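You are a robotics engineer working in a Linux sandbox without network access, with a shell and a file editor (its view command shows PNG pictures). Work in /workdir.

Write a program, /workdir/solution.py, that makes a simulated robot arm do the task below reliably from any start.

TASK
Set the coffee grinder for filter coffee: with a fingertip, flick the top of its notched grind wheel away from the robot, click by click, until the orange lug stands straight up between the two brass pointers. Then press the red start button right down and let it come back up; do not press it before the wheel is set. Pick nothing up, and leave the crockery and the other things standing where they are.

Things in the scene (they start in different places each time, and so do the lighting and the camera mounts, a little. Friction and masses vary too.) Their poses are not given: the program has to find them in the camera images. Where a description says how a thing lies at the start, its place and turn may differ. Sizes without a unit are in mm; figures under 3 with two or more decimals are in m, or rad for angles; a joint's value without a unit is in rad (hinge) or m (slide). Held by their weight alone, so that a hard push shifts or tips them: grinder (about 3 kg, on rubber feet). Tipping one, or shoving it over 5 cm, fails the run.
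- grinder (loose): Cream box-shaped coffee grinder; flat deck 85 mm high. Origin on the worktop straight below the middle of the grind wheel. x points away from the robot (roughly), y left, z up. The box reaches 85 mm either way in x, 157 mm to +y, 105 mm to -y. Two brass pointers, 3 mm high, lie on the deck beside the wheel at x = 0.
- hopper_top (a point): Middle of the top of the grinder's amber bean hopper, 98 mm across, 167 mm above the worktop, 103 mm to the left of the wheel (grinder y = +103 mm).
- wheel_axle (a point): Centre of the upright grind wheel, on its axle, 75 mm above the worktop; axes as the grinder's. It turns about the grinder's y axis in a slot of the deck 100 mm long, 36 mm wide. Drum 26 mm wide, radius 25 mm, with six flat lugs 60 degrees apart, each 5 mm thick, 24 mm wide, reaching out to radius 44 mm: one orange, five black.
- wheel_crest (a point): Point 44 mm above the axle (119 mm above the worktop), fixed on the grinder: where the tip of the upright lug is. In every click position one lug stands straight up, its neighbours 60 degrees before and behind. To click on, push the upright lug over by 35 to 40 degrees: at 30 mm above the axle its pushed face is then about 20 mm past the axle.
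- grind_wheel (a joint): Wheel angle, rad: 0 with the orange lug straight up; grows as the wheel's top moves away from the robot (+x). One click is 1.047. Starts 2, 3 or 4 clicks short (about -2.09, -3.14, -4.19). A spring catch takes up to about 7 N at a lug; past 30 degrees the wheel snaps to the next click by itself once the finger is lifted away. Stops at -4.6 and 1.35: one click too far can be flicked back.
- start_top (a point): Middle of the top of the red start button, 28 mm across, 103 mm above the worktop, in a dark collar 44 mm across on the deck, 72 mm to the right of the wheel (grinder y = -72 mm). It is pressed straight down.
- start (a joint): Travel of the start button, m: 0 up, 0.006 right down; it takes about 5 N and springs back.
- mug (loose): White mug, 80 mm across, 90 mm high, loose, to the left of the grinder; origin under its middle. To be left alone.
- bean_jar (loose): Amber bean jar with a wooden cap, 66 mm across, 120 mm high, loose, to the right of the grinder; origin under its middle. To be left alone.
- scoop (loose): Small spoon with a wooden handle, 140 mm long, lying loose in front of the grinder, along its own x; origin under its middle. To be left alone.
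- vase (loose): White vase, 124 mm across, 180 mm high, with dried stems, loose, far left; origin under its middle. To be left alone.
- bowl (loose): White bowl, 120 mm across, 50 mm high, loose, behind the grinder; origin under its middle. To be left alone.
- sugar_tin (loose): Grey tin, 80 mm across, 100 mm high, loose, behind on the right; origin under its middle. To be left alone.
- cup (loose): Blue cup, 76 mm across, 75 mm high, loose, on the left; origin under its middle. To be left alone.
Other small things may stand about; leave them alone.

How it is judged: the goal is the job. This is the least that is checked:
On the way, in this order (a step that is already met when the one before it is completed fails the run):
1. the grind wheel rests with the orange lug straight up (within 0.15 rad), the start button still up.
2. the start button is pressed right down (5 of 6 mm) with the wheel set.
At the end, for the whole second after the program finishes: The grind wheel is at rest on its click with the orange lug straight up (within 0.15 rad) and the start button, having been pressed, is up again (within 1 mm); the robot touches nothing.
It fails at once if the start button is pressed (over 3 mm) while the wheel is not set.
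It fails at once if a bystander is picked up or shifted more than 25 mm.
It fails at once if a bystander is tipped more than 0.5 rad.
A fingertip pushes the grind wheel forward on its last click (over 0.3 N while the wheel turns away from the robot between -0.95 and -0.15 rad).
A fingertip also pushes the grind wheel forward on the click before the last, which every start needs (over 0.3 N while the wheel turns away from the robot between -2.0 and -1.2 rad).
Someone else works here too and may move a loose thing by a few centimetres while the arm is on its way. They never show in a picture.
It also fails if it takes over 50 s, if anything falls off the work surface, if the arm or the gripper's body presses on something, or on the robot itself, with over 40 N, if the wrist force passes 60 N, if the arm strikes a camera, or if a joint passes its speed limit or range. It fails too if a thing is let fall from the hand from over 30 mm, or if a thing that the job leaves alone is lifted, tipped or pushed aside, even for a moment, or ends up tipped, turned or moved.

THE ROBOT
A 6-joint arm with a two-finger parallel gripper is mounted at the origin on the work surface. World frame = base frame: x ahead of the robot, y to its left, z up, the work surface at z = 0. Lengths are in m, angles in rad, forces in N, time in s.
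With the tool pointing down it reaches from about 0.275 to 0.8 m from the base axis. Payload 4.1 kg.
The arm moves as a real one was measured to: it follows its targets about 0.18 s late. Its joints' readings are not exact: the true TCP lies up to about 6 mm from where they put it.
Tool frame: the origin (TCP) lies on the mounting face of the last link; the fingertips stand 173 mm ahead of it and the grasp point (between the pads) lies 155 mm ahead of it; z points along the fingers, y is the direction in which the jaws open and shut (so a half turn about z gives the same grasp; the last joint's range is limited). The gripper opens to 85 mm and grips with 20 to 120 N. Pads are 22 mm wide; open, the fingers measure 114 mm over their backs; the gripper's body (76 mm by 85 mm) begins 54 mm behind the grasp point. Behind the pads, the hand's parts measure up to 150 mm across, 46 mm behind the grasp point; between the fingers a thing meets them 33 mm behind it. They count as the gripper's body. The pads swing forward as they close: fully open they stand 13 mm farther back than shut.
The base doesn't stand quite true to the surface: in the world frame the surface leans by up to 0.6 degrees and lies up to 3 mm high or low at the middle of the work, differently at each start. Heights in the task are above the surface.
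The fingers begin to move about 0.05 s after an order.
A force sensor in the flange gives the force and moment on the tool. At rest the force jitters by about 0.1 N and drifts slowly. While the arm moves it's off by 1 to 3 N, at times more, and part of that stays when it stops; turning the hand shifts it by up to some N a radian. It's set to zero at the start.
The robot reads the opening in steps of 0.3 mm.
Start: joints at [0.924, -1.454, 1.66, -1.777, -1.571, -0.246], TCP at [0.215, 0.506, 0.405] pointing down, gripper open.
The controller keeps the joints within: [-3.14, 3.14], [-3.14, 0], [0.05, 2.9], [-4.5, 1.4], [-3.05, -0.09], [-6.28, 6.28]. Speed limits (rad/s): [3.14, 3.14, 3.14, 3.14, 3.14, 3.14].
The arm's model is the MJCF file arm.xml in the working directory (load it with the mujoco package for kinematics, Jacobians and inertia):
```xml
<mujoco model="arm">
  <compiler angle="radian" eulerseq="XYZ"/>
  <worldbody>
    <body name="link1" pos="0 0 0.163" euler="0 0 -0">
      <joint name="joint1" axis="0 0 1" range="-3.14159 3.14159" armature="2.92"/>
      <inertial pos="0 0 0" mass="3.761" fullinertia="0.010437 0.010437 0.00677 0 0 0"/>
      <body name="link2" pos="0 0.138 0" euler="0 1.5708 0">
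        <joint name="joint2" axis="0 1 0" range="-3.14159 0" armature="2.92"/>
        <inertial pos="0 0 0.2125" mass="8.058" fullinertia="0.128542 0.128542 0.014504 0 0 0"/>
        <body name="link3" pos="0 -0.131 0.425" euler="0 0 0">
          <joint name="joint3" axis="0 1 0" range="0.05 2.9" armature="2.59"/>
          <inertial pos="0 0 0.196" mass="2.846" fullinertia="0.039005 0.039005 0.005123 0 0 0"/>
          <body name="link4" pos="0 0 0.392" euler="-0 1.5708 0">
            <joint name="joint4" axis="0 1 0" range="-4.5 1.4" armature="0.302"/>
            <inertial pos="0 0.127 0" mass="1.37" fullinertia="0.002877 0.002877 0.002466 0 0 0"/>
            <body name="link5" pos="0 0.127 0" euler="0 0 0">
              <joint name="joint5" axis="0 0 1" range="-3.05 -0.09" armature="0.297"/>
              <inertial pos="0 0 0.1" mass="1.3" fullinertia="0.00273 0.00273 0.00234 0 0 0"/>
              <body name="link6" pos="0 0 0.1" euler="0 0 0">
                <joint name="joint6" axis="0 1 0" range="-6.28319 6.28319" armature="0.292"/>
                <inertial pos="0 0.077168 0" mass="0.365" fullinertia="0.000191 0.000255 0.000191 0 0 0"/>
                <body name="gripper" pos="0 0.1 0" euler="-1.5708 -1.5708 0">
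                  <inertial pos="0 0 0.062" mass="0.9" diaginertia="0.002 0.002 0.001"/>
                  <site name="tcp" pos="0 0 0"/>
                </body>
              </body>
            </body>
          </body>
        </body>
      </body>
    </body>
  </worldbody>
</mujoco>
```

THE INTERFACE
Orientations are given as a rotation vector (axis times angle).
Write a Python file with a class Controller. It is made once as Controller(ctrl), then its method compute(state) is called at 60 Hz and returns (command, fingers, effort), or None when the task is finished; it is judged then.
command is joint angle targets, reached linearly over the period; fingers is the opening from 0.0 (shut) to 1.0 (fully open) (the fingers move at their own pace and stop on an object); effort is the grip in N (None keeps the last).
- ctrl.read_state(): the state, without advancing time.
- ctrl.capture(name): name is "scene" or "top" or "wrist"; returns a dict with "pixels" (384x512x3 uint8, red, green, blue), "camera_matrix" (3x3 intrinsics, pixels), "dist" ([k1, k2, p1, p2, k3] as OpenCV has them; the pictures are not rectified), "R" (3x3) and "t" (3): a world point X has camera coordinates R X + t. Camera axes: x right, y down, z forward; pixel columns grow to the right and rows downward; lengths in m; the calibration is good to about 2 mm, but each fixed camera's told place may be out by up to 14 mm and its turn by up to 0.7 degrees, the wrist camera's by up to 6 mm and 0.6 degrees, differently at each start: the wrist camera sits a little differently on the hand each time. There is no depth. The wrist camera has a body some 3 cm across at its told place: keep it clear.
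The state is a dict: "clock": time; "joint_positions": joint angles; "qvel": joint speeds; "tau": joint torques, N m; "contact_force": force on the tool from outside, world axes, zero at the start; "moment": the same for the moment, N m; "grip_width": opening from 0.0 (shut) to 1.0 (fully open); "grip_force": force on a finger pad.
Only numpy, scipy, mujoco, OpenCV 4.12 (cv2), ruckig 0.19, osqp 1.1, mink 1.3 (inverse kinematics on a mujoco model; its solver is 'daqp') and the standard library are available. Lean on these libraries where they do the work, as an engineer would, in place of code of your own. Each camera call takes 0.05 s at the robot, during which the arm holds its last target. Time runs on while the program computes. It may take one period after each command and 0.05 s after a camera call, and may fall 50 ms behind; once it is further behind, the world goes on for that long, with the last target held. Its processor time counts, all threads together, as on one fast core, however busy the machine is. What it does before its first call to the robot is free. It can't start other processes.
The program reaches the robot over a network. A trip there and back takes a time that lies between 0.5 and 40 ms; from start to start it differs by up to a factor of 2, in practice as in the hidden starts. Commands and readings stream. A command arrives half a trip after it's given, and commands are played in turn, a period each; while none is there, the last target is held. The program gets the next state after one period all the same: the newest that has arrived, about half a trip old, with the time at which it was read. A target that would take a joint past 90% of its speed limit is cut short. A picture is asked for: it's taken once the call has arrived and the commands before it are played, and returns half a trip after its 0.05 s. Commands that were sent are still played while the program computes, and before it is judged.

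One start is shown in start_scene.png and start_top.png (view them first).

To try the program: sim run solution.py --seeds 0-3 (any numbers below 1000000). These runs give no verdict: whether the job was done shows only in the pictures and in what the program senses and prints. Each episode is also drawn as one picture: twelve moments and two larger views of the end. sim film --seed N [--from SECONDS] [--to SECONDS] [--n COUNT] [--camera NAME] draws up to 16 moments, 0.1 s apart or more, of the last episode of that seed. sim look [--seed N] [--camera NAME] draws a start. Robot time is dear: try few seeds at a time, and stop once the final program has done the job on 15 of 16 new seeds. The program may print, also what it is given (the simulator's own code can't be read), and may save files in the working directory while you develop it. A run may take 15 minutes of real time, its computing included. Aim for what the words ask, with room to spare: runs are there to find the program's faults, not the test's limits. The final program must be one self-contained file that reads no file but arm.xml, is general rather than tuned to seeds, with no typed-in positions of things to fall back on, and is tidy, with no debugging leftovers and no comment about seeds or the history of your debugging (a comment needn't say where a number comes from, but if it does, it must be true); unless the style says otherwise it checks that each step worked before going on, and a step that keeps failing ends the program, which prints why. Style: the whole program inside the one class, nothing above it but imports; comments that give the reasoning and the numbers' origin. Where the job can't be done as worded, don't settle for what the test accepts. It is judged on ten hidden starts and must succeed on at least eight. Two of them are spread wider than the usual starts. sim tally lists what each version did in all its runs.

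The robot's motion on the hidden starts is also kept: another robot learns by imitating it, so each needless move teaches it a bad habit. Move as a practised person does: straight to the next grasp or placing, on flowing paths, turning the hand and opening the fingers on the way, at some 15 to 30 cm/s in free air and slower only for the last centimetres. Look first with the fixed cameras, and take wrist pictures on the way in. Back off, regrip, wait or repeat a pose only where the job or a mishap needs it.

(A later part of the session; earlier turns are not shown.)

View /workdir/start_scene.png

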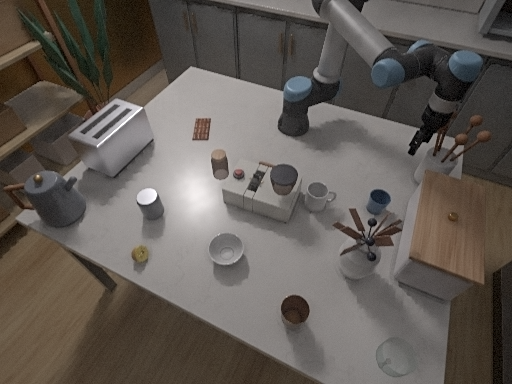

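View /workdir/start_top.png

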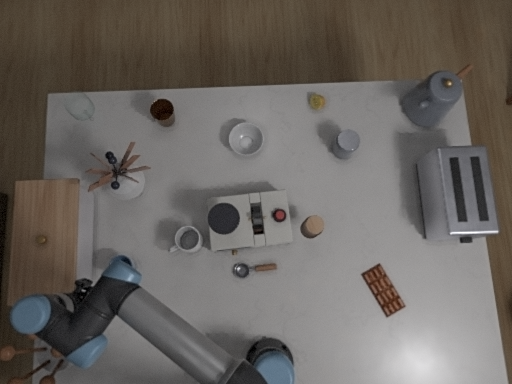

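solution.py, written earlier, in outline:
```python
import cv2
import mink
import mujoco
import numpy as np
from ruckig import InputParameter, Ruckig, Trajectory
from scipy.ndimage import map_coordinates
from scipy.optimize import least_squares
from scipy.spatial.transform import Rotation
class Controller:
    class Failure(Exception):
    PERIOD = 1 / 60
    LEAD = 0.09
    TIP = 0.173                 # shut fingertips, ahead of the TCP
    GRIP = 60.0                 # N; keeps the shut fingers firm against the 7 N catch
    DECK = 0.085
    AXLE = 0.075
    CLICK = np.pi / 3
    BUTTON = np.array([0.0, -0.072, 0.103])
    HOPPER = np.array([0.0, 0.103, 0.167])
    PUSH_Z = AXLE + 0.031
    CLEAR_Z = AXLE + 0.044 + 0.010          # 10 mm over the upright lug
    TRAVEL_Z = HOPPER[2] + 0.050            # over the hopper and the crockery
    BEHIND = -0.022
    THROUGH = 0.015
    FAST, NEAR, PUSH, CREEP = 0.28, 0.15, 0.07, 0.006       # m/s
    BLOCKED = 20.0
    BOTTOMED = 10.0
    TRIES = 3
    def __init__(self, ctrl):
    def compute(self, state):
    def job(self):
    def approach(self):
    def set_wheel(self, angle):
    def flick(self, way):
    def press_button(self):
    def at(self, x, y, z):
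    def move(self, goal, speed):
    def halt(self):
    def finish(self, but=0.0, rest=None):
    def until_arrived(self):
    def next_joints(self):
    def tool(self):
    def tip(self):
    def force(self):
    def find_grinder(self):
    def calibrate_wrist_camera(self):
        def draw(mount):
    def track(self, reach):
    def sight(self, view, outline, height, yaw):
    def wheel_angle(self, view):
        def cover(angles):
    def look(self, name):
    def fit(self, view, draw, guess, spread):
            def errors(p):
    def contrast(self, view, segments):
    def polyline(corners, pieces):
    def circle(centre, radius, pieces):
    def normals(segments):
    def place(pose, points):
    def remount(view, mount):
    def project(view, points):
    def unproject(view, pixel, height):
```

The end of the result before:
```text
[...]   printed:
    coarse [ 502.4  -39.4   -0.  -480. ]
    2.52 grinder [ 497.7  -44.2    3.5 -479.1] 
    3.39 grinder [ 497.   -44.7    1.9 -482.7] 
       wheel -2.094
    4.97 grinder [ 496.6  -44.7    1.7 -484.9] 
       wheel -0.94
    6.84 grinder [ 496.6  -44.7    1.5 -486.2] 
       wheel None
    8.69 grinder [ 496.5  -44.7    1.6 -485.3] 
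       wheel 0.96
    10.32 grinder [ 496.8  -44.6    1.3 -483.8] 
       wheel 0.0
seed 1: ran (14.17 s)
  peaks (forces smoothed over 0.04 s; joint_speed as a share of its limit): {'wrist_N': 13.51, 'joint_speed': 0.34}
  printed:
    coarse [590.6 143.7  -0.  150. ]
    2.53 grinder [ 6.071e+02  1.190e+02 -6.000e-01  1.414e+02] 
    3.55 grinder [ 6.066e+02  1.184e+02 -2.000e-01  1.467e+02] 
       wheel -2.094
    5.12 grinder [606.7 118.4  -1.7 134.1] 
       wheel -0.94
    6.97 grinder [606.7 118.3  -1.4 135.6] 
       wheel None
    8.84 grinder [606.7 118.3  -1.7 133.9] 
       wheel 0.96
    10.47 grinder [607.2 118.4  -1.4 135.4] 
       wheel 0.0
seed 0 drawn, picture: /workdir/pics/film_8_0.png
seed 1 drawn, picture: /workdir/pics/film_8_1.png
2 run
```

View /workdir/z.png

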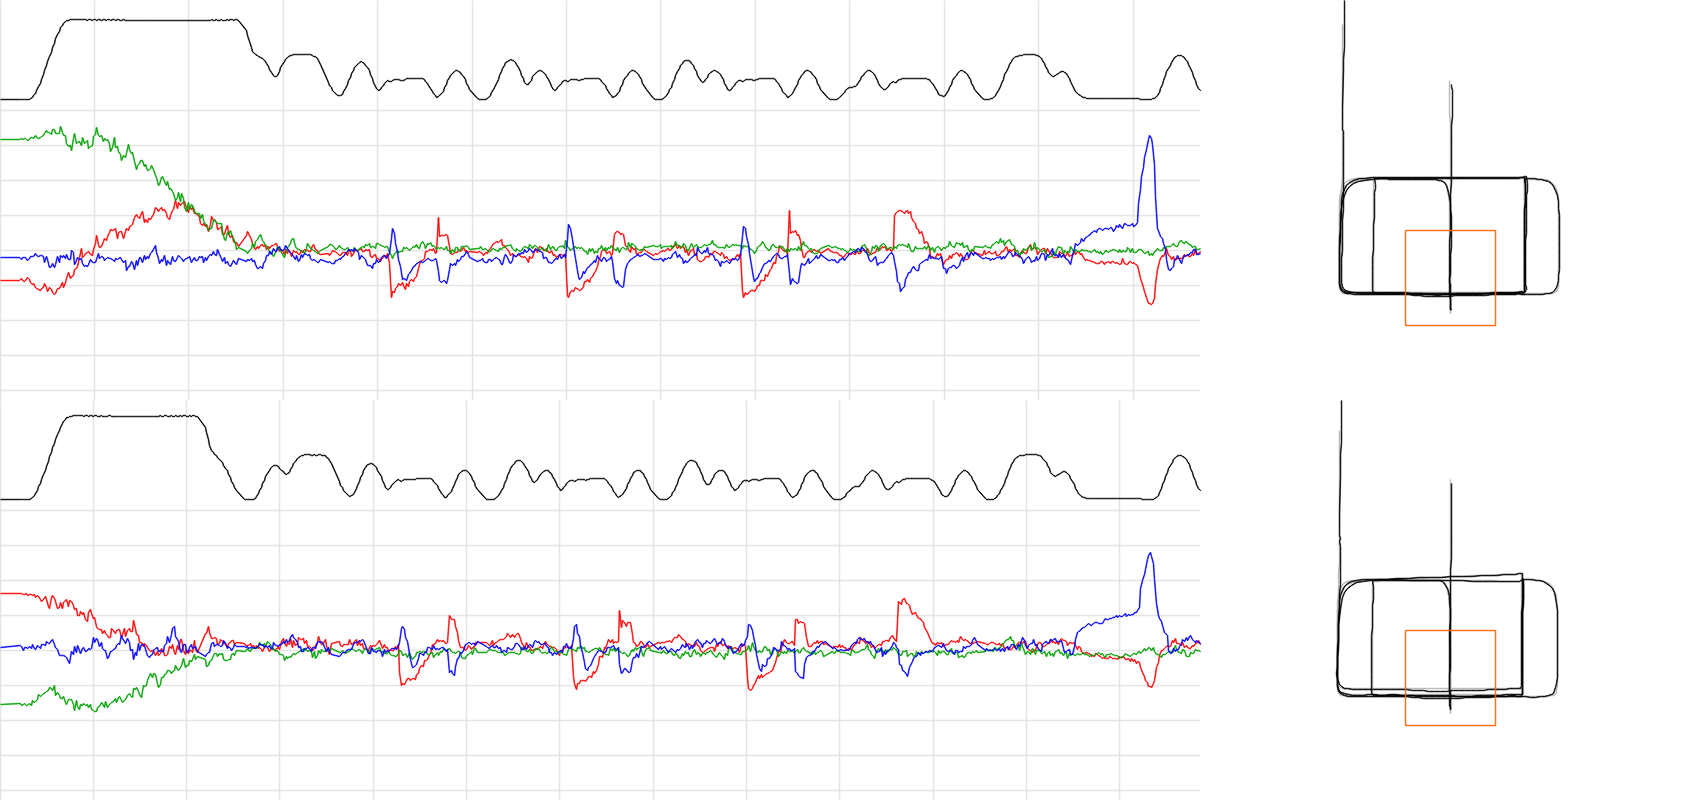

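```bash
cd /workdir; cat > k.py <<'E'
import pickle,glob,cv2,numpy as np
from solution import Controller as K
np.set_printoptions(precision=1,suppress=True,linewidth=200)
rows=[]
for f in sorted(glob.glob('data/r_*')):
    P,L,E,m,g=pickle.load(open(f,'rb'));t=np.array([l[0]['clock'] for l in L]);F=np.array([l[0]['contact_force'] for l in L])
    inv=lambda X:K.place(np.r_[0,0,0,-g[3]],X-g[:3])
    C=inv(np.array([l[1][:3] for l in L]))*1000;X=inv(np.array([l[2][:3] for l in L]))*1000;F=K.place(np.r_[0,0,0,-g[3]],F);i0=np.argmax(X[:,2]<130);F-=F[i0]
    print(m*1000)
    for i in range(i0+15,i0+75,2):print(round(t[i],2),C[i],X[i],F[i])
    i1=np.argmax((X[:,2]<115)&(X[:,1]<-60))
    for i in range(i1,i1+75,3):print(round(t[i],2),C[i],X[i],F[i])
    rows.append(np.hstack([cv2.resize(p['pixels'][130:300,190:400,::-1],None,fx=2.3,fy=2.3,interpolation=cv2.INTER_CUBIC) for p in P[-4:]]))
cv2.imwrite('z.png',np.vstack(rows))
E
python k.py
```

View /workdir/z.png

```text
[ 1.5  5.3 -2.  -5.8]
4.03 [-14.4  -0.  106.6] [-20.8  -0.1 106.9] [-1.6  0.7 -1.5]
4.06 [-12.   -0.  106.6] [-19.5  -0.  106.6] [-1.1  0.5 -0.8]
4.09 [ -9.7  -0.  106.6] [-17.7  -0.  106.5] [-0.9  0.4 -1.2]
4.12 [ -7.4  -0.  106.6] [-15.5  -0.  106.5] [-1.9 -0.4 -0.5]
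4.16 [ -5.   -0.  106.6] [-13.5  -0.  106.4] [-5.9 -1.2  3. ]
4.19 [ -2.7  -0.  106.6] [-11.3  -0.  106.5] [-5.5 -0.6  0.9]
4.22 [ -0.4  -0.  106.6] [ -9.   -0.  106.4] [-4.8 -0.4 -1.3]
4.26 [  2.   -0.  106.6] [ -6.8  -0.  106.3] [-4.7 -0.2 -4.2]
4.29 [  4.3  -0.  106.6] [ -4.6  -0.  106.2] [-5.6  0.3 -4.2]
4.32 [  6.6  -0.  106.6] [ -2.2  -0.  106.2] [-5.2  0.1 -3.5]
4.36 [  9.   -0.  106.6] [  0.2   0.  106.2] [-4.2  0.3 -3. ]
4.39 [ 11.2  -0.  106.6] [  2.6   0.  106.3] [-4.1  0.4 -2.4]
4.42 [ 13.2  -0.  106.6] [  5.    0.  106.3] [-3.2  0.3 -1.9]
4.46 [ 14.4  -0.  106.6] [  7.5   0.  106.4] [-1.6  0.8 -1.7]
4.49 [ 15.   -0.  106.6] [  9.8   0.  106.5] [-1.2  0.8 -1.6]
4.53 [ 15.2  -0.  106.6] [ 11.9  -0.  106.5] [-0.2  0.9 -1.2]
4.56 [ 15.2  -0.  107. ] [ 13.5  -0.  106.6] [ 0.1  1.1 -1.5]
4.59 [ 15.2  -0.  107.9] [ 14.5  -0.  106.6] [ 0.1  0.6 -1.5]
4.62 [ 15.2  -0.  109.7] [ 14.9  -0.  106.6] [-0.4  0.  -1.5]
4.66 [ 15.2  -0.  112.3] [ 15.2  -0.1 106.9] [ 1.9  0.2 -4.4]
4.69 [ 15.2  -0.  115.5] [ 15.2  -0.1 107.5] [ 2.   0.  -4.4]
4.72 [ 15.2  -0.  118.8] [ 15.2  -0.1 108.9] [ 2.2  0.6 -4.8]
4.76 [ 15.2  -0.  122.1] [ 15.2  -0.1 111. ] [ 0.5 -0.1 -2.8]
4.79 [ 15.2  -0.  125.1] [ 15.1  -0.1 113.8] [-0.6  0.  -2.2]
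4.82 [ 15.2  -0.  127.4] [ 15.2  -0.  116.9] [-0.4  0.4 -2.2]
4.86 [ 15.2  -0.  128.7] [ 15.2  -0.  120.2] [ 0.1 -0.  -1.6]
4.89 [ 15.2  -0.  129.4] [ 15.3  -0.  123.3] [-0.1  0.5 -0.9]
4.92 [ 15.2  -0.  129.5] [ 15.4   0.  125.8] [-0.3  0.5 -0.5]
4.96 [ 15.2  -0.  129.6] [ 15.4   0.  127.7] [-0.4  0.4 -0.6]
5.06 [ 15.1  -0.  129.6] [ 15.3   0.  129.6] [-0.3  0.3 -1.6]
11.29 [  0.  -72.  107.3] [  0.2 -72.1 114. ] [-0.7 -0.3 -1.4]
11.34 [  0.  -72.  106.7] [  0.  -72.1 110.2] [-0.8  0.5 -2.1]
11.39 [  0.  -72.  106.4] [  0.  -72.1 108.1] [-0.6  0.1  1. ]
11.44 [  0.  -72.  106.1] [  0.  -72.1 107. ] [-0.6 -0.2  1.1]
11.49 [  0.  -72.  105.8] [  0.1 -72.1 106.6] [-1.5 -0.1  1.8]
11.54 [  0.  -72.  105.5] [  0.1 -72.  106.2] [-1.5 -0.2  2. ]
11.59 [  0.  -72.  105.2] [  0.1 -72.  106. ] [-1.8  0.   2.8]
11.64 [  0.  -72.  104.9] [  0.1 -72.  105.7] [-2.  -0.5  3.1]
11.69 [  0.  -72.  104.6] [  0.1 -72.  105.4] [-2.  -0.4  3.1]
11.74 [  0.  -72.  104.3] [  0.1 -72.  105.1] [-1.6 -0.3  2.9]
11.79 [  0. -72. 104.] [  0.1 -72.  104.9] [-1.6  0.   2.6]
11.84 [  0.  -72.  103.7] [  0.1 -72.  104.6] [-2.  -0.4  3.2]
11.89 [  0.  -72.  103.4] [  0.1 -72.  104.3] [-1.3 -0.1  3.1]
11.94 [  0.  -72.  103.1] [  0.1 -72.  104. ] [-2.   0.4  3.5]
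11.99 [  0.  -72.  102.8] [  0.1 -72.  103.7] [-2.   0.2  3.8]
12.04 [  0.  -72.  102.5] [  0.1 -72.  103.4] [-2.2 -0.2  3.9]
12.09 [  0.  -72.  102.3] [  0.1 -72.  103.2] [-4.5  0.  10.5]
12.14 [  0.  -72.  102.7] [  0.2 -72.  103.1] [-6.8 -0.4 14.4]
12.19 [  0.  -72.  104.4] [  0.2 -72.  103. ] [-7.7 -0.5 16. ]
12.24 [  0.  -72.  108.2] [  0.1 -72.  103.3] [-4.9 -0.2  7.7]
12.29 [  0.  -72.  114.2] [  0.  -72.  104.3] [-1.2 -0.   2. ]
12.34 [  0.  -72.  121.3] [ -0.  -72.  107.3] [-0.3  0.3  0.3]
12.39 [  0.  -72.  128.8] [ -0.1 -72.  112.2] [-1.   0.5 -2.9]
12.44 [  0.  -72.  136.1] [  0.  -72.  118.7] [-1.4  0.7 -1.3]
12.49 [ -0.  -72.  142.3] [  0.2 -72.  126. ] [-1.2  1.2 -1.3]
[-4.3  4.3 -1.7 -4.7]
4.18 [-14.1  -0.1 107.2] [-21.1  -0.1 107.4] [ 0.  -0.6  0.1]
4.22 [-11.7  -0.  107.2] [-19.6  -0.1 107.1] [-0.  -0.8  0.1]
4.25 [ -9.4  -0.  107.2] [-17.5  -0.1 107.1] [ 0.2 -0.9  0.1]
4.28 [ -7.1   0.  107.2] [-15.3  -0.1 107.1] [-3.2 -0.1  1.1]
4.32 [ -4.7   0.  107.2] [-13.2  -0.1 107.1] [-4.8 -0.8  3.4]
4.35 [ -2.4   0.1 107.2] [-10.9  -0.1 107.1] [-4.6 -0.5  1.8]
4.38 [ -0.1   0.1 107.2] [ -8.7  -0.  107.1] [-4.1 -0.4 -0.5]
4.42 [  2.3   0.1 107.2] [ -6.5   0.  106.9] [-4.  -1.4 -2.5]
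4.45 [  4.6   0.1 107.2] [ -4.2   0.  106.8] [-4.2 -0.9 -2.2]
4.48 [  6.9   0.2 107.2] [ -1.8   0.1 106.8] [-3.3 -0.4 -1.3]
4.52 [  9.3   0.2 107.2] [  0.6   0.1 106.8] [-2.2 -0.3 -0.5]
4.55 [ 11.4   0.2 107.2] [  3.    0.1 106.9] [-1.6 -0.2 -0.3]
4.58 [ 13.    0.2 107.2] [  5.4   0.2 107. ] [-1.4 -0.6  0.4]
4.62 [ 13.9   0.2 107.2] [  7.8   0.2 107. ] [-0.5 -0.5  0.2]
4.65 [ 14.3   0.2 107.2] [ 10.    0.2 107.1] [ 0.7 -1.1  0.6]
4.68 [ 14.3   0.2 107.4] [ 11.9   0.2 107.3] [ 1.5 -0.4  0.2]
4.72 [ 14.3   0.2 108. ] [ 13.2   0.2 107.2] [ 1.3 -0.3  0.2]
4.75 [ 14.3   0.2 109.3] [ 13.9   0.2 107.2] [1.3 0.1 0.4]
4.78 [ 14.3   0.2 111.6] [ 14.1   0.2 107.3] [ 0.9 -0.1 -0.2]
4.82 [ 14.3   0.2 114.5] [ 14.3   0.2 107.7] [ 5.   0.2 -3.2]
4.85 [ 14.3   0.2 117.8] [ 14.3   0.2 108.7] [ 4.4 -0.3 -3.4]
4.88 [ 14.3   0.2 121.2] [ 14.3   0.3 110.4] [ 3.4 -0.6 -2.3]
4.92 [ 14.3   0.2 124.3] [ 14.3   0.3 112.9] [ 1.4 -0.2 -1.2]
4.95 [ 14.3   0.2 127. ] [ 14.3   0.2 115.9] [ 0.3 -1.  -0.5]
4.98 [ 14.3   0.2 128.8] [ 14.3   0.2 119.2] [-0.  -1.2  0.8]
5.02 [ 14.3   0.2 129.8] [ 14.4   0.2 122.4] [ 0.7 -0.7  1.1]
5.05 [ 14.3   0.2 130.2] [ 14.5   0.2 125.3] [ 0.1 -0.2  0.7]
5.08 [ 14.3   0.2 130.2] [ 14.5   0.2 127.6] [0.5 0.4 1. ]
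5.12 [ 14.3   0.2 130.2] [ 14.6   0.2 129.1] [ 1.  -0.3  1.2]
5.22 [ 14.2   0.2 130.2] [ 14.4   0.2 130.3] [ 0.9 -0.2  0.4]
11.44 [  0.  -72.  107.3] [  0.1 -72.2 114. ] [ 0.6 -1.2 -0.1]
11.49 [  0.  -72.  106.7] [ -0.  -72.1 110.2] [ 1.  -0.5 -0.6]
11.54 [  0.  -72.  106.4] [ -0.  -72.1 108. ] [ 0.1 -0.5  2.5]
11.59 [  0.  -72.  106.1] [ -0.  -72.1 107. ] [-0.3 -0.7  3.1]
11.64 [  0.  -72.  105.8] [  0.  -72.1 106.6] [-0.3 -0.7  3.5]
11.69 [  0.  -72.  105.5] [  0.  -72.1 106.3] [-0.9 -0.6  3.5]
11.74 [  0.  -72.  105.2] [  0.  -72.1 106. ] [-0.6 -0.7  3.9]
11.79 [  0.  -72.  104.9] [  0.  -72.1 105.8] [-0.9 -0.6  3.9]
11.84 [  0.  -72.  104.6] [  0.  -72.1 105.5] [-1.3 -1.   4.5]
11.89 [  0.  -72.  104.3] [  0.  -72.1 105.2] [-0.9 -0.6  4.4]
11.94 [  0. -72. 104.] [  0.  -72.1 104.9] [-1.2 -0.8  4.6]
11.99 [  0.  -72.  103.7] [  0.  -72.1 104.6] [-0.9 -1.2  4.9]
12.04 [  0.  -72.  103.4] [  0.  -72.1 104.4] [-0.9 -0.9  5. ]
12.09 [  0.  -72.  103.1] [  0.  -72.1 104.1] [-1.2 -0.8  5.1]
12.14 [  0.  -72.  102.8] [  0.  -72.1 103.8] [-1.7 -0.5  5.1]
12.19 [  0.  -72.  102.5] [  0.  -72.1 103.5] [-1.7 -0.4  5.6]
12.24 [  0.  -72.  102.3] [  0.1 -72.1 103.3] [-3.3 -0.3 10. ]
12.29 [  0.  -72.  102.7] [  0.1 -72.1 103.2] [-4.6  0.1 12.9]
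12.34 [  0.  -72.  104.4] [  0.1 -72.1 103.2] [-5.4 -0.  13.3]
12.39 [  0.  -72.  108.2] [  0.1 -72.1 103.4] [-2.5 -0.6  6.7]
12.44 [  0.  -72.  114.2] [ -0.  -72.1 104.4] [-0.  -1.1  4.1]
12.49 [  0.  -72.  121.3] [ -0.  -72.1 107.3] [ 0.4 -0.6  2.3]
12.54 [  0.  -72.  128.8] [ -0.1 -72.  112.2] [ 0.5 -0.2 -0.5]
12.59 [  0.  -72.  136.1] [ -0.  -72.  118.7] [ 1.6  0.7 -0.2]
12.64 [  0.  -72.  142.3] [  0.1 -72.  126. ] [ 0.9 -0.3  0.5]
```

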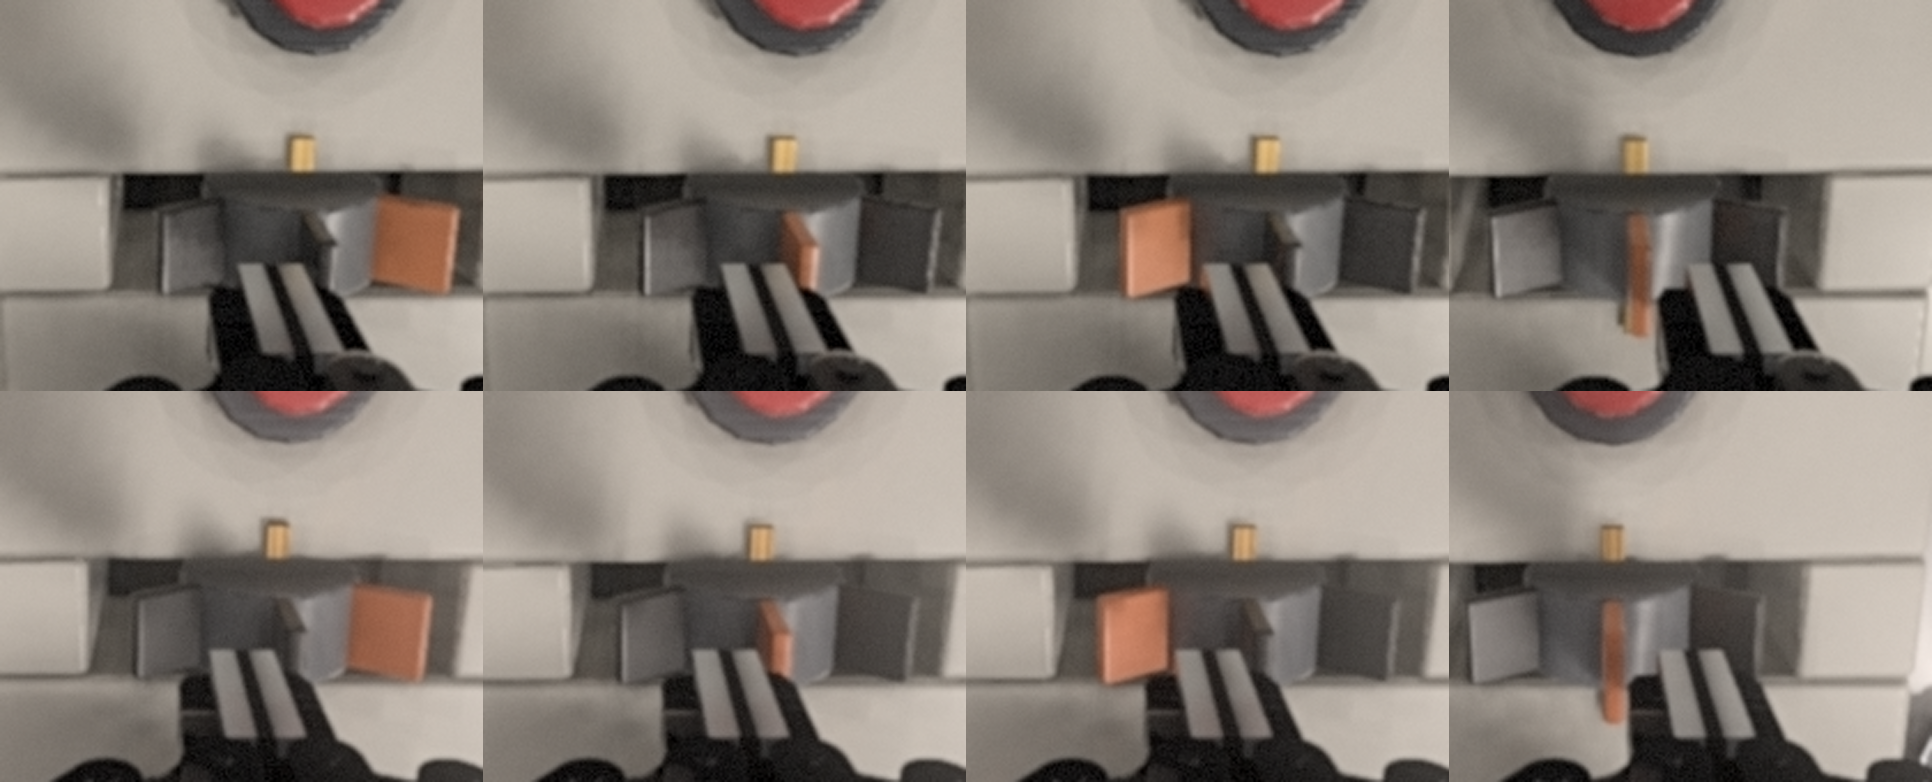

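```bash
cd /workdir; cat > solution.py <<'E'
import cv2
import mink
import mujoco
import numpy as np
from ruckig import InputParameter, Ruckig, Trajectory
from scipy.ndimage import map_coordinates
from scipy.optimize import least_squares
from scipy.spatial.transform import Rotation


class Controller:
    """Flick the grind wheel round to its orange lug, then press the start button.

    The shut fingers point down and serve as one fingertip. The jaws' axis lies along the
    push, which turns the hand's narrow side to the hopper, and the wrist camera rides on
    the button's side, from where it sees the button and the wheel together.

    A pose is (x, y, z, yaw) in the world, of the fingertip or of the grinder's frame.
    Lengths are in m. The sizes of the grinder and the hand come from the task's description
    unless a comment says otherwise. Steps that take time are generators that yield once a
    control period.
    """

    class Failure(Exception):
        """A step that cannot be done; the message says why."""

    PERIOD = 1 / 60
    # About half of the arm's 0.18 s lag is a gradual catching up, seen in how its speed dies
    # away. Aiming that far ahead keeps it from cutting the corners of the small flicks.
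    LEAD = 0.09
    TIP = 0.173     # shut fingertips, ahead of the TCP
    GRIP = 60.0     # N, to keep the shut fingers firm against the wheel's 7 N catch
    TRIES = 3       # for any one step

    # The grinder, in its own frame.
    DECK = 0.085
    AXLE = 0.075
    CLICK = np.pi / 3
    BUTTON = np.array([0.0, -0.072, 0.103])
    STROKE = 0.006
    HOPPER = np.array([0.0, 0.103, 0.167])
    # Measured: the fingertip meets the button's end stop this much higher than the wrist
    # pictures predict.
    TOUCH_OFFSET = 0.0064

    # The tip must ride above the drum (25 mm over the axle) and below the end of a lug that
    # leans 35 degrees (37 mm): half way leaves 6 mm on each side.
    PUSH_Z = AXLE + 0.031
    CLEAR_Z = AXLE + 0.044 + 0.010      # 10 mm over the upright lug
    TRAVEL_Z = HOPPER[2] + 0.045        # over the hopper, and so over the lower crockery
    # The shut tip is about 14 mm thick in the wrist pictures. With its middle at BEHIND it
    # comes down 12 mm from the lug. At THROUGH its face is 22 mm past the axle, which leans
    # the lug 39 degrees, and its back is out of the way of the next lug as that snaps up.
    BEHIND = -0.022
    THROUGH = 0.015

    # m/s: across the table, round the grinder, against a lug or the button's spring, and
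    # onto the button's end stop, where each millimetre too far adds some 10 N.
    FAST, NEAR, PUSH, CREEP = 0.28, 0.16, 0.08, 0.008
    BLOCKED = 18.0      # N: the catch's 7 N and the sensor's 3 N error stay well below it
    BOTTOMED = 10.0     # N: twice the button's spring, so it can only be the end stop

    def __init__(self, ctrl):
        self.ctrl = ctrl
        model = mujoco.MjModel.from_xml_path("arm.xml")
        self.commanded = mink.Configuration(model)
        self.measured = mink.Configuration(model)
        self.task = mink.FrameTask("tcp", "site", position_cost=1.0, orientation_cost=1.0)
        self.state = None
        self.fingers = 1.0
        self.target = None          # fingertip pose commanded now
        self.goal = None            # fingertip pose once all strokes are played
        self.strokes = []           # each a list of the steps still to go, one a period
        self.grinder = None         # latest estimate of its pose
        self.mount = np.zeros(4)    # correction of the wrist camera's told mount
        self.script = self.job()

        # Outlines are sets of short segments, each with the dark side on its left as the
        # camera sees it. From afar the grinder is its slot, button collar and hopper lid.
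        # The collar's height and apparent radius were estimated from wrist pictures.
        collar = self.circle((*self.BUTTON[:2], 0.092), 0.0218, 32)
        slot = [(-0.05, -0.018), (0.05, -0.018), (0.05, 0.018), (-0.05, 0.018), (-0.05, -0.018)]
        self.far_outline = np.vstack([self.polyline(slot, self.DECK, 16), collar[::2],
                                      self.circle(self.HOPPER, 0.049, 48)])
        # Close up, the slot's sides run on across the deck as seams, the wheel hides the middle
        # of the far side, and the rounded rims put the edges where wrist pictures show them.
        near, far, end = -0.0177, 0.020, 0.0513
        edges = [([(-0.08, near), (0.08, near)], 24),
                 ([(0.08, far), (0.048, far)], 8), ([(-0.048, far), (-0.08, far)], 8),
                 ([(end, -0.018), (end, 0.018)], 12), ([(-end, 0.018), (-end, -0.018)], 12)]
        self.near_outline = np.vstack([collar] + [self.polyline(corners, self.DECK, pieces)
                                                  for corners, pieces in edges])
        # The ends of the open pads in the tool frame: the gripping face and the camera's side.
        pads = ([(-0.010, -0.0425), (0.011, -0.0425), (0.011, -0.049)],
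                [(0.011, 0.049), (0.011, 0.0425), (-0.010, 0.0425)])
        self.pad_outline = np.vstack([self.polyline(pad, self.TIP - 0.013, 10) for pad in pads])

    def compute(self, state):
        self.state = state
        try:
            next(self.script)
        except StopIteration:
            return None
        return self.next_joints(), self.fingers, self.GRIP

    # ------------------------------------------------------------------ the job

    def job(self):
        self.commanded.update(np.array(self.state["joint_positions"]))
        self.target = self.goal = self.tip()
        try:
            view = yield from self.approach()
            yield from self.set_wheel(self.wheel_angle(view))
            yield from self.press_button()
            print("Done: the orange lug stands upright and the button was pressed to its stop.")
        except self.Failure as reason:
            print(f"Stopped: {reason}.")
        yield from self.come_to_rest()

    def approach(self):
        """Sweep to just above the wheel, re-aiming from two wrist pictures on the way in."""
        self.find_grinder()
        yield from self.set_off()
        # The button comes into the wrist camera's view only as the sweep ends.
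        yield from self.run(until=0.3)
        yield from self.track()
        for _ in range(self.TRIES):
            # The hand's wide parts stay over the hopper all the way down this slope.
            self.move(self.at(self.BEHIND, 0, self.CLEAR_Z + 0.010), self.NEAR)
            yield from self.run(until=0.2)
            aimed_at = self.grinder
            view = yield from self.track()
            # A larger change means that someone moved the grinder: get over it again first.
            if np.linalg.norm((self.grinder - aimed_at)[:2]) < 0.006:
                if self.state["grip_width"] > 0.05:
                    raise self.Failure("the fingers did not shut")
                return view
        raise self.Failure("the grinder does not stay in one place")

    def set_off(self):
        """Start the sweep, and shut the fingers once they have served to calibrate the camera."""
        view = self.look("wrist")
        tool = self.tool()
        pads = (self.pad_outline @ tool[:3, :3].T + tool[:3, 3]) @ view["R"].T + view["t"]
        self.move(self.lookout(), self.FAST)
        calibrated = self.calibrate(view, pads)
        for _ in range(self.TRIES):
            if not calibrated:
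                # Something dark lies behind a pad; the sweep soon brings another background.
                yield from self.wait(0.35)
                calibrated = self.calibrate(self.look("wrist"), pads)
        if not calibrated:
            raise self.Failure("the wrist camera does not show the finger pads clearly")
        self.fingers = 0.0

    def set_wheel(self, angle):
        """Flick and look, until the orange lug is seen standing upright.

        The lug may be out of sight for the first two flicks, so it takes three in a row with
        no change to show that the wheel is not turning.
        """
        flicks = unchanged = 0
        # 0.1 rad is inside the 0.15 allowed by more than the reading's error.
        while angle is None or abs(angle) > 0.1:
            if unchanged == self.TRIES or flicks == 4 + self.TRIES:
                raise self.Failure(f"the orange lug is not upright after {flicks} flicks")
            too_far = angle is not None and angle > 0
            yield from self.flick(-1 if too_far else 1, cross_over=flicks > 0 or too_far)
            flicks += 1
            before, angle = angle, (yield from self.read_wheel())
            if before is None or angle is None:
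                changed = before is not angle
            else:
                changed = abs(angle - before) > self.CLICK / 2
            unchanged = 0 if changed else unchanged + 1

    def flick(self, way, cross_over):
        """One rounded loop: back over the upright lug, down behind it, through and up."""
        if cross_over:
            self.move(self.at(way * self.BEHIND, 0, self.CLEAR_Z), self.NEAR)
            yield from self.run(until=0.22)
        free = self.force()

        def blocked():
            return np.linalg.norm(self.force() - free) > self.BLOCKED

        self.move(self.at(way * self.BEHIND, 0, self.PUSH_Z), self.NEAR)
        stopped = yield from self.run(until=0.18, stop=blocked)
        if not stopped:
            self.move(self.at(way * self.THROUGH, 0, self.PUSH_Z), self.PUSH)
            yield from self.run(until=0.1, stop=blocked)
        self.lift(self.CLEAR_Z)
        yield from self.run(until=0.15)

    def read_wheel(self):
        """The wheel's angle after a flick, from a picture taken as the fingertip lifts clear."""
        angle = self.wheel_angle((yield from self.track()))
        if angle is not None and 0.1 < abs(angle) < 0.7:
            # Caught between two clicks: let it finish snapping over.
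            yield from self.come_to_rest()
            angle = self.wheel_angle((yield from self.track()))
        return angle

    def press_button(self):
        """Press until the end stop is felt at the depth where it should be, then lift off."""
        x, y, top = self.BUTTON
        for attempt in range(self.TRIES):
            if attempt:
                # The hand hides the button from above it, so look again from over the wheel.
                yield from self.run(until=0.15)
                self.move(self.at(self.THROUGH, 0, self.CLEAR_Z), self.NEAR)
                yield from self.run()
                angle = yield from self.read_wheel()
                if angle is None or abs(angle) > 0.1:
                    raise self.Failure("the wheel is no longer set")
            self.move(self.at(x, y, self.CLEAR_Z), self.NEAR)
            yield from self.run(until=0.25)
            free = self.force()

            def bottomed():
                return (self.force() - free)[2] > self.BOTTOMED

            # Half of the button's travel briskly, the rest by feel.
            self.move(self.at(x, y, top - self.STROKE / 2), self.PUSH)
            felt = yield from self.run(until=0.08, stop=bottomed)
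            if not felt:
                self.move(self.at(x, y, top - 2 * self.STROKE), self.CREEP)
                felt = yield from self.run(stop=bottomed)
            depth = self.at(x, y, top)[2] - self.tip()[2]
            self.lift(self.CLEAR_Z + 0.010)
            if felt and abs(depth - self.STROKE) < self.STROKE / 2:
                return
        raise self.Failure("the button's end stop was not felt where it should be")

    # ------------------------------------------------------------------ moving

    def at(self, x, y, z):
        """The fingertip pose at a point of the grinder's frame, camera on the button's side."""
        point = self.place(self.grinder, np.array([x, y, z + self.TOUCH_OFFSET]))
        return np.append(point, self.grinder[3] - np.pi / 2)

    def lookout(self):
        """Where the sweep turns downward: high up, and a little short of the wheel."""
        return self.at(-0.06, 0, self.TRAVEL_Z)

    def move(self, goal, speed):
        """Start a straight, jerk-limited stroke from the last goal to this one.

        Strokes add up, so one begun before the last has ended rounds the corner between them.
        """
        way = goal - self.goal
        self.goal = goal
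        extent = np.maximum([np.linalg.norm(way[:3]), abs(way[3])], 1e-6)
        plan, profile = InputParameter(2), Trajectory(2)
        plan.target_position = extent.tolist()
        # Along the path (m) and turning (rad); gentle, for each jolt shows in the force sensor.
        plan.max_velocity = [speed, 1.5]
        plan.max_acceleration = [0.9, 4.0]
        plan.max_jerk = [8.0, 30.0]
        Ruckig(2).calculate(plan, profile)
        times = np.linspace(0, profile.duration, int(profile.duration / self.PERIOD) + 2)
        shares = np.array([profile.at_time(t)[0] for t in times]) / extent
        self.strokes.append(list(np.diff(shares[:, [0, 0, 0, 1]], axis=0) * way))

    def lift(self, z):
        """Start straight up to a height in the grinder's frame."""
        goal = self.goal.copy()
        goal[2] = self.at(0, 0, z)[2]
        self.move(goal, self.NEAR)

    def run(self, until=0.0, stop=None):
        """Play the strokes until so many seconds of them are left; True if `stop` cut them off."""
        while any(len(stroke) * self.PERIOD > until for stroke in self.strokes):
            if stop is not None and stop():
                self.strokes = []
                self.goal = self.target
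                return True
            yield
        return False

    def wait(self, seconds):
        for _ in range(round(seconds / self.PERIOD)):
            yield

    def come_to_rest(self):
        yield from self.run()
        yield from self.wait(0.18)      # the arm's lag

    def next_joints(self):
        step = sum(stroke.pop(0) for stroke in self.strokes)
        self.strokes = [stroke for stroke in self.strokes if stroke]
        self.target = self.target + step
        aim = self.target + step * self.LEAD / self.PERIOD
        down = mink.SO3.from_z_radians(aim[3]) @ mink.SO3.from_x_radians(np.pi)
        self.task.set_target(mink.SE3.from_rotation_and_translation(down, aim[:3] + [0, 0, self.TIP]))
        for _ in range(2):
            speeds = mink.solve_ik(self.commanded, [self.task], self.PERIOD, "daqp", damping=1e-6)
            self.commanded.integrate_inplace(speeds, self.PERIOD)
        return self.commanded.q

    def tool(self):
        self.measured.update(np.array(self.state["joint_positions"]))
        return self.measured.get_transform_frame_to_world("tcp", "site").as_matrix()

    def tip(self):
        tool = self.tool()
        return np.append(tool[:3, 3] + self.TIP * tool[:3, 2], np.arctan2(tool[1, 0], tool[0, 0]))

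    def force(self):
        return np.array(self.state["contact_force"])

    # ------------------------------------------------------------------ seeing

    def look(self, name):
        view = dict(self.ctrl.capture(name))
        grey = cv2.cvtColor(view["pixels"], cv2.COLOR_RGB2GRAY).astype(np.float32)
        view["grey"] = cv2.GaussianBlur(grey, (0, 0), 0.7)
        return self.remount(view, self.mount) if name == "wrist" else view

    def find_grinder(self):
        """Place the grinder to a few centimetres, with whichever fixed camera shows it better."""
        for _ in range(self.TRIES):
            sightings = [self.sight(self.look(name), self.far_outline, np.zeros(4))
                         for name in ("top", "scene")]
            contrast, pose = max(sightings, key=lambda sighting: sighting[0])
            if contrast > 0.15:     # half of what a perfect match scores
                self.grinder = pose
                return
        raise self.Failure("neither fixed camera shows the grinder")

    def calibrate(self, view, pads):
        """Correct the wrist camera's mount so that the open pads lie where it sees them.

        The mount may be out by 6 mm, all the margin that a flick has. With the correction the
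        camera measures the grinder from the fingertips, and the arm's own errors drop out too.
        `pads` is their outline in the told camera frame. Returns whether it fitted.
        """
        view = {**view, "R": np.eye(3), "t": np.zeros(3)}

        def draw(mount):
            return self.project(self.remount(view, mount), pads)

        shifts = np.mgrid[-24:25:2, -24:25:2].reshape(2, -1).T      # pixels; 6 mm is about 13
        best = self.contrast(view, draw(np.zeros(4)) + shifts[:, None, None]).argmax()
        sideways = shifts[best] * pads[..., 2].mean() / view["camera_matrix"][0, 0]
        mount, share = self.fit(view, draw, np.append(sideways, [0, 0]), [0.004, 0.004, 0.004, 0.01])
        if share > 0.85:
            self.mount = mount
        return share > 0.85

    def track(self):
        """Place the grinder afresh from a wrist picture, and return that picture."""
        for attempt in range(self.TRIES):
            if attempt:
                yield from self.come_to_rest()
            if attempt > 1:
                # Not there from a standstill either, so it has been moved out of the picture.
                self.lift(self.TRAVEL_Z)
                yield from self.come_to_rest()
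                self.find_grinder()
                self.move(self.lookout(), self.NEAR)
                yield from self.come_to_rest()
            view = self.look("wrist")
            _, guess = self.sight(view, self.near_outline, self.grinder)
            if guess is not None:
                pose, share = self.fit(view, lambda p: self.project(view, self.place(p, self.near_outline)),
                                       guess, [0.02, 0.02, 0.02, 0.1])
                # The surface, the arm and the camera together are out by under 20 mm in height.
                if share > 0.6 and abs(pose[2]) < 0.02:
                    self.grinder = pose
                    return view
        raise self.Failure("the wrist camera does not show the grinder")

    def sight(self, view, outline, prior):
        """Take each red spot for the button and swing the outline round it to find the yaw.

        Only the height and the rough yaw of `prior` are used. Returns the best contrast and
        its pose, or (0, None).
        """
        r, g, b = cv2.split(cv2.blur(view["pixels"], (3, 3)).astype(np.int16))
        # Red has as little green as blue; the lug, wood and amber have clearly more.
        red = (r > 1.5 * g) & (r - g > 20) & (r - g > 4 * (g - b))
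        _, _, stats, centres = cv2.connectedComponentsWithStats(red.astype(np.uint8))
        turns = np.outer(prior[3] + np.arange(-0.9, 0.91, 0.03), [0, 0, 0, 1])
        swung = np.array([self.place(turn, outline - self.BUTTON) for turn in turns])
        best = 0.0, None
        for spot in 1 + np.argsort(-stats[1:, cv2.CC_STAT_AREA])[:5]:
            button = self.unproject(view, centres[spot], prior[2] + self.BUTTON[2])
            contrast = self.contrast(view, self.project(view, button + swung))
            if contrast.max() > best[0]:
                turn = turns[contrast.argmax()]
                best = contrast.max(), np.append(button - self.place(turn, self.BUTTON), turn[3])
        return best

    def wheel_angle(self, view):
        """The angle at which a model lug covers the most orange, or None if none shows."""
        r, g, b = cv2.split(cv2.blur(view["pixels"], (2, 2)).astype(np.float32))
        # Well saturated, and nearer to red than the yellowish brass pointers are.
        orange = ((r - b > 0.3 * r + 5) & (r - g > g - b)).astype(np.float32)
        # Only the half of the lug that faces the camera: the fingertip may hide the other.
        side, y, radius = np.mgrid[-0.002:0.002:3j, -0.011:-0.002:5j, 0.028:0.043:6j].reshape(3, -1)

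        def cover(angles):
            sin, cos = np.sin(angles)[:, None], np.cos(angles)[:, None]
            lugs = np.stack(np.broadcast_arrays(radius * sin + side * cos, y,
                                                self.AXLE + radius * cos - side * sin), axis=-1)
            return self.sample(orange, self.project(view, self.place(self.grinder, lugs))).mean(axis=1)

        above_deck = np.arange(-1.3, 1.31, 0.02)
        covered = cover(above_deck)
        if covered.max() > 0.5:
            return above_deck[covered > 0.9 * covered.max()].mean()
        # Two or four clicks short, a corner of the lug shows down in the slot; three, nothing.
        in_slot = np.array([-2, -4]) * self.CLICK
        covered = cover(in_slot)
        return in_slot[covered.argmax()] if covered.max() > 0.1 else None

    def fit(self, view, draw, guess, spread):
        """Pull the outline `draw(params)` onto the picture's edges, searching ever closer.

        `spread` is how far each parameter may plausibly lie from `guess`. Returns the
        parameters and the share of the outline that ends within 1.5 pixels of an edge.
        """
        params = guess
        for reach in (6, 3, 2):
            middles, normals = self.normals(draw(params))
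            offsets = np.arange(-reach, reach + 0.01, 0.25)
            probes = middles + offsets[:, None, None] * normals
            rise = (self.sample(view["grey"], probes + 0.7 * normals)
                    - self.sample(view["grey"], probes - 0.7 * normals))
            edges = middles + offsets[rise.argmax(axis=0), None] * normals
            distinct = rise.max(axis=0) > 4     # grey levels; less may be noise

            def errors(p):
                gaps = ((draw(p).mean(axis=-2) - edges) * normals).sum(axis=-1)
                return np.concatenate([gaps[distinct], 0.3 * (p - guess) / spread])

            result = least_squares(errors, params, loss="cauchy", f_scale=0.5, x_scale=spread, max_nfev=8)
            params = result.x
        return params, (np.abs(result.fun[:-len(params)]) < 1.5).sum() / len(distinct)

    def contrast(self, view, segments):
        """How well outlines part dark from light; capped, so that no one edge decides."""
        middles, normals = self.normals(segments)
        light = self.sample(view["grey"], middles + 2 * normals)
        dark = self.sample(view["grey"], middles - 2 * normals)
        return np.clip((light - dark) / (light + dark + 10), -0.3, 0.3).mean(axis=-1)

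    # ------------------------------------------------------------------ geometry

    @staticmethod
    def polyline(corners, z, pieces):
        """Segments along each side of a level polyline, stopping short of the corners."""
        corners = np.array([(x, y, z) for x, y in corners])
        points = np.linspace(corners[:-1], corners[1:], pieces + 3)[1:-1]
        return np.stack([points[:-1], points[1:]], axis=2).reshape(-1, 2, 3)

    @staticmethod
    def circle(centre, radius, pieces):
        angles = np.linspace(0, 2 * np.pi, pieces, endpoint=False)[:, None] + [-0.02, 0.02]
        return centre + radius * np.stack([np.cos(angles), np.sin(angles), 0 * angles], axis=-1)

    @staticmethod
    def normals(segments):
        """The middles of segments in a picture, and unit vectors to their light side."""
        along = segments[..., 1, :] - segments[..., 0, :]
        across = along[..., ::-1] * [-1, 1]
        return segments.mean(axis=-2), across / np.linalg.norm(across, axis=-1, keepdims=True)

    @staticmethod
    def place(pose, points):
        cos, sin = np.cos(pose[3]), np.sin(pose[3])
        return points @ np.array([[cos, sin, 0], [-sin, cos, 0], [0, 0, 1]]) + pose[:3]

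    @staticmethod
    def remount(view, mount):
        """Shift a camera along its own three axes and roll it about its line of sight."""
        roll = Rotation.from_rotvec([0, 0, mount[3]]).as_matrix()
        return {**view, "R": roll @ view["R"], "t": roll @ view["t"] + mount[:3]}

    @staticmethod
    def project(view, points):
        seen = points.reshape(-1, 3) @ view["R"].T + view["t"]
        pixels, _ = cv2.projectPoints(seen, np.zeros(3), np.zeros(3),
                                      view["camera_matrix"], np.array(view["dist"]))
        return pixels.reshape(*points.shape[:-1], 2)

    @staticmethod
    def unproject(view, pixel, height):
        flat = cv2.undistortPoints(pixel.reshape(1, 1, 2), view["camera_matrix"], np.array(view["dist"]))
        ray = view["R"].T @ np.append(flat, 1)
        eye = -view["R"].T @ view["t"]
        return eye + ray * (height - eye[2]) / ray[2]

    @staticmethod
    def sample(image, pixels):
        return map_coordinates(image, [pixels[..., 1], pixels[..., 0]], order=1, mode="nearest")
E
cat > wrap.txt <<'E'


import pickle, time
Base = Controller
class Controller(Base):
    def __init__(s, ctrl):
        s.L=[];s.P=[];s.E=[];s.o=[];super().__init__(ctrl)
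    def compute(s, st):
        r=super().compute(st)
        s.L.append((st,s.target.copy(),s.tip()))
        if r is None:
            pickle.dump((s.P,s.L,s.E,s.mount,s.grinder),open('data/r_%d.pkl'%(time.time()*1000),'wb'));print(' '.join(s.o))
        return r
    def look(s,n):
        v=super().look(n);s.P.append({**{k:x for k,x in v.items() if k!='grey'},'name':n,'clock':s.state['clock']});return v
    def fit(s,*a):
        r=super().fit(*a);s.o.append('sh%.2f'%r[1]);return r
    def track(s,*a,**k):
        g=s.grinder;v=yield from super().track(*a,**k);s.o.append('d(%.1f %.1f %.1f %.0f)'%tuple((s.grinder-g)*1000));s.P[-1]['pose']=s.grinder;return v
    def find_grinder(s):
        r=super().find_grinder();s.o.append('coarse(%.0f %.0f %.0f %.0f)'%tuple(s.grinder*1000));return r
    def wheel_angle(s,v):
        a=super().wheel_angle(v);s.o.append('W=%s\n'%(a if a is None else round(a,2)));return a
    def lift(s,z):
        if z==s.CLEAR_Z+.01: s.o.append('depth %.1f'%(1000*(s.at(0,0,.103)[2]-s.tip()[2])))
        super().lift(z)
E
cat > off.py <<'E'
import pickle,glob,cv2,numpy as np,time
from solution import Controller
np.set_printoptions(precision=2,suppress=True,linewidth=200)
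class C:
    def capture(s,n): return s.p[n]
d=pickle.load(open(glob.glob('data/p0*')[0],'rb'))
for s in range(20):
    c=C();k=Controller(c);k.state=d['st'];c.p={n:{**d[n],'pixels':cv2.imread(f'data/{n}_{s}.png')[...,::-1].copy()} for n in('top','scene','wrist')}
    v=k.look('wrist');tool=k.tool();pads=(k.pad_outline@tool[:3,:3].T+tool[:3,3])@v['R'].T+v['t']
    f=k.fit;o=[];k.fit=lambda *a:(o.append(f(*a)),o[-1])[1];k.calibrate(v,pads)
    print(s,o[0][0]*1000,o[0][1],[np.round(k.sight(k.look(n),k.far_outline,np.zeros(4))[0],2) for n in('top','scene')])
for f in sorted(glob.glob('data/r_*')):
    P=pickle.load(open(f,'rb'))[0]
    for p in P:
        if 'pose' in p: k.grinder=p['pose'];print(k.wheel_angle(p),end=' ')
    print()
E
python off.py
```

```text
0 [ 1.47  5.29 -2.04 -5.18] 1.0 [np.float32(0.29), np.float32(0.2)]
1 [-4.34  4.27 -1.79 -4.58] 1.0 [np.float32(0.29), np.float32(0.22)]
2 [1.02 5.82 0.29 6.57] 0.975 [np.float32(0.3), np.float32(0.25)]
3 [ 0.12  2.09 -3.78 -1.4 ] 1.0 [np.float32(0.29), np.float32(0.28)]
4 [-0.31 -0.65  2.74 -6.98] 1.0 [np.float32(0.3), np.float64(0.0)]
5 [ 1.42 -3.09 -0.05  5.28] 1.0 [np.float32(0.29), np.float32(0.29)]
6 [ 1.54  3.12 -5.42 -3.28] 1.0 [np.float32(0.29), np.float32(0.2)]
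7 [-1.79  2.26 -2.82 -4.72] 1.0 [np.float32(0.29), np.float32(0.26)]
8 [-1.96  3.47 -2.56  6.89] 1.0 [np.float32(0.29), np.float32(0.27)]
9 [ 2.35  2.12 -2.58  1.37] 1.0 [np.float32(0.29), np.float32(0.28)]
10 [-4.04  4.24  1.98 -4.28] 1.0 [np.float32(0.27), np.float32(0.19)]
11 [1.55 5.73 1.17 3.1 ] 1.0 [np.float32(0.3), np.float32(0.17)]
12 [-0.38  0.86 -5.23  2.88] 1.0 [np.float32(0.3), np.float32(0.23)]
13 [ 3.07  2.5  -4.    4.38] 0.975 [np.float32(0.28), np.float32(0.25)]
14 [ 1.4   4.53 -1.11  0.63] 1.0 [np.float32(0.27), np.float32(0.22)]
15 [-5.4   1.85 -4.86  0.53] 1.0 [np.float32(0.27), np.float32(0.26)]
16 [-0.91  5.66 -3.43  3.96] 1.0 [np.float32(0.29), np.float32(0.21)]
17 [-0.91 -0.69 -6.07  6.91] 1.0 [np.float32(0.28), np.float32(0.23)]
18 [ 0.88  6.19 -4.35  5.57] 1.0 [np.float32(0.29), np.float64(0.0)]
19 [-2.77  3.16 -0.99  9.36] 1.0 [np.float32(0.28), np.float32(0.28)]
None -2.0943951023931953 -0.9199999999999997 0.020000000000001128 0.9400000000000018 -0.009999999999998899 
-2.0943951023931953 -2.0943951023931953 -0.8999999999999997 0.010000000000001119 0.9300000000000019 1.1102230246251565e-15
```

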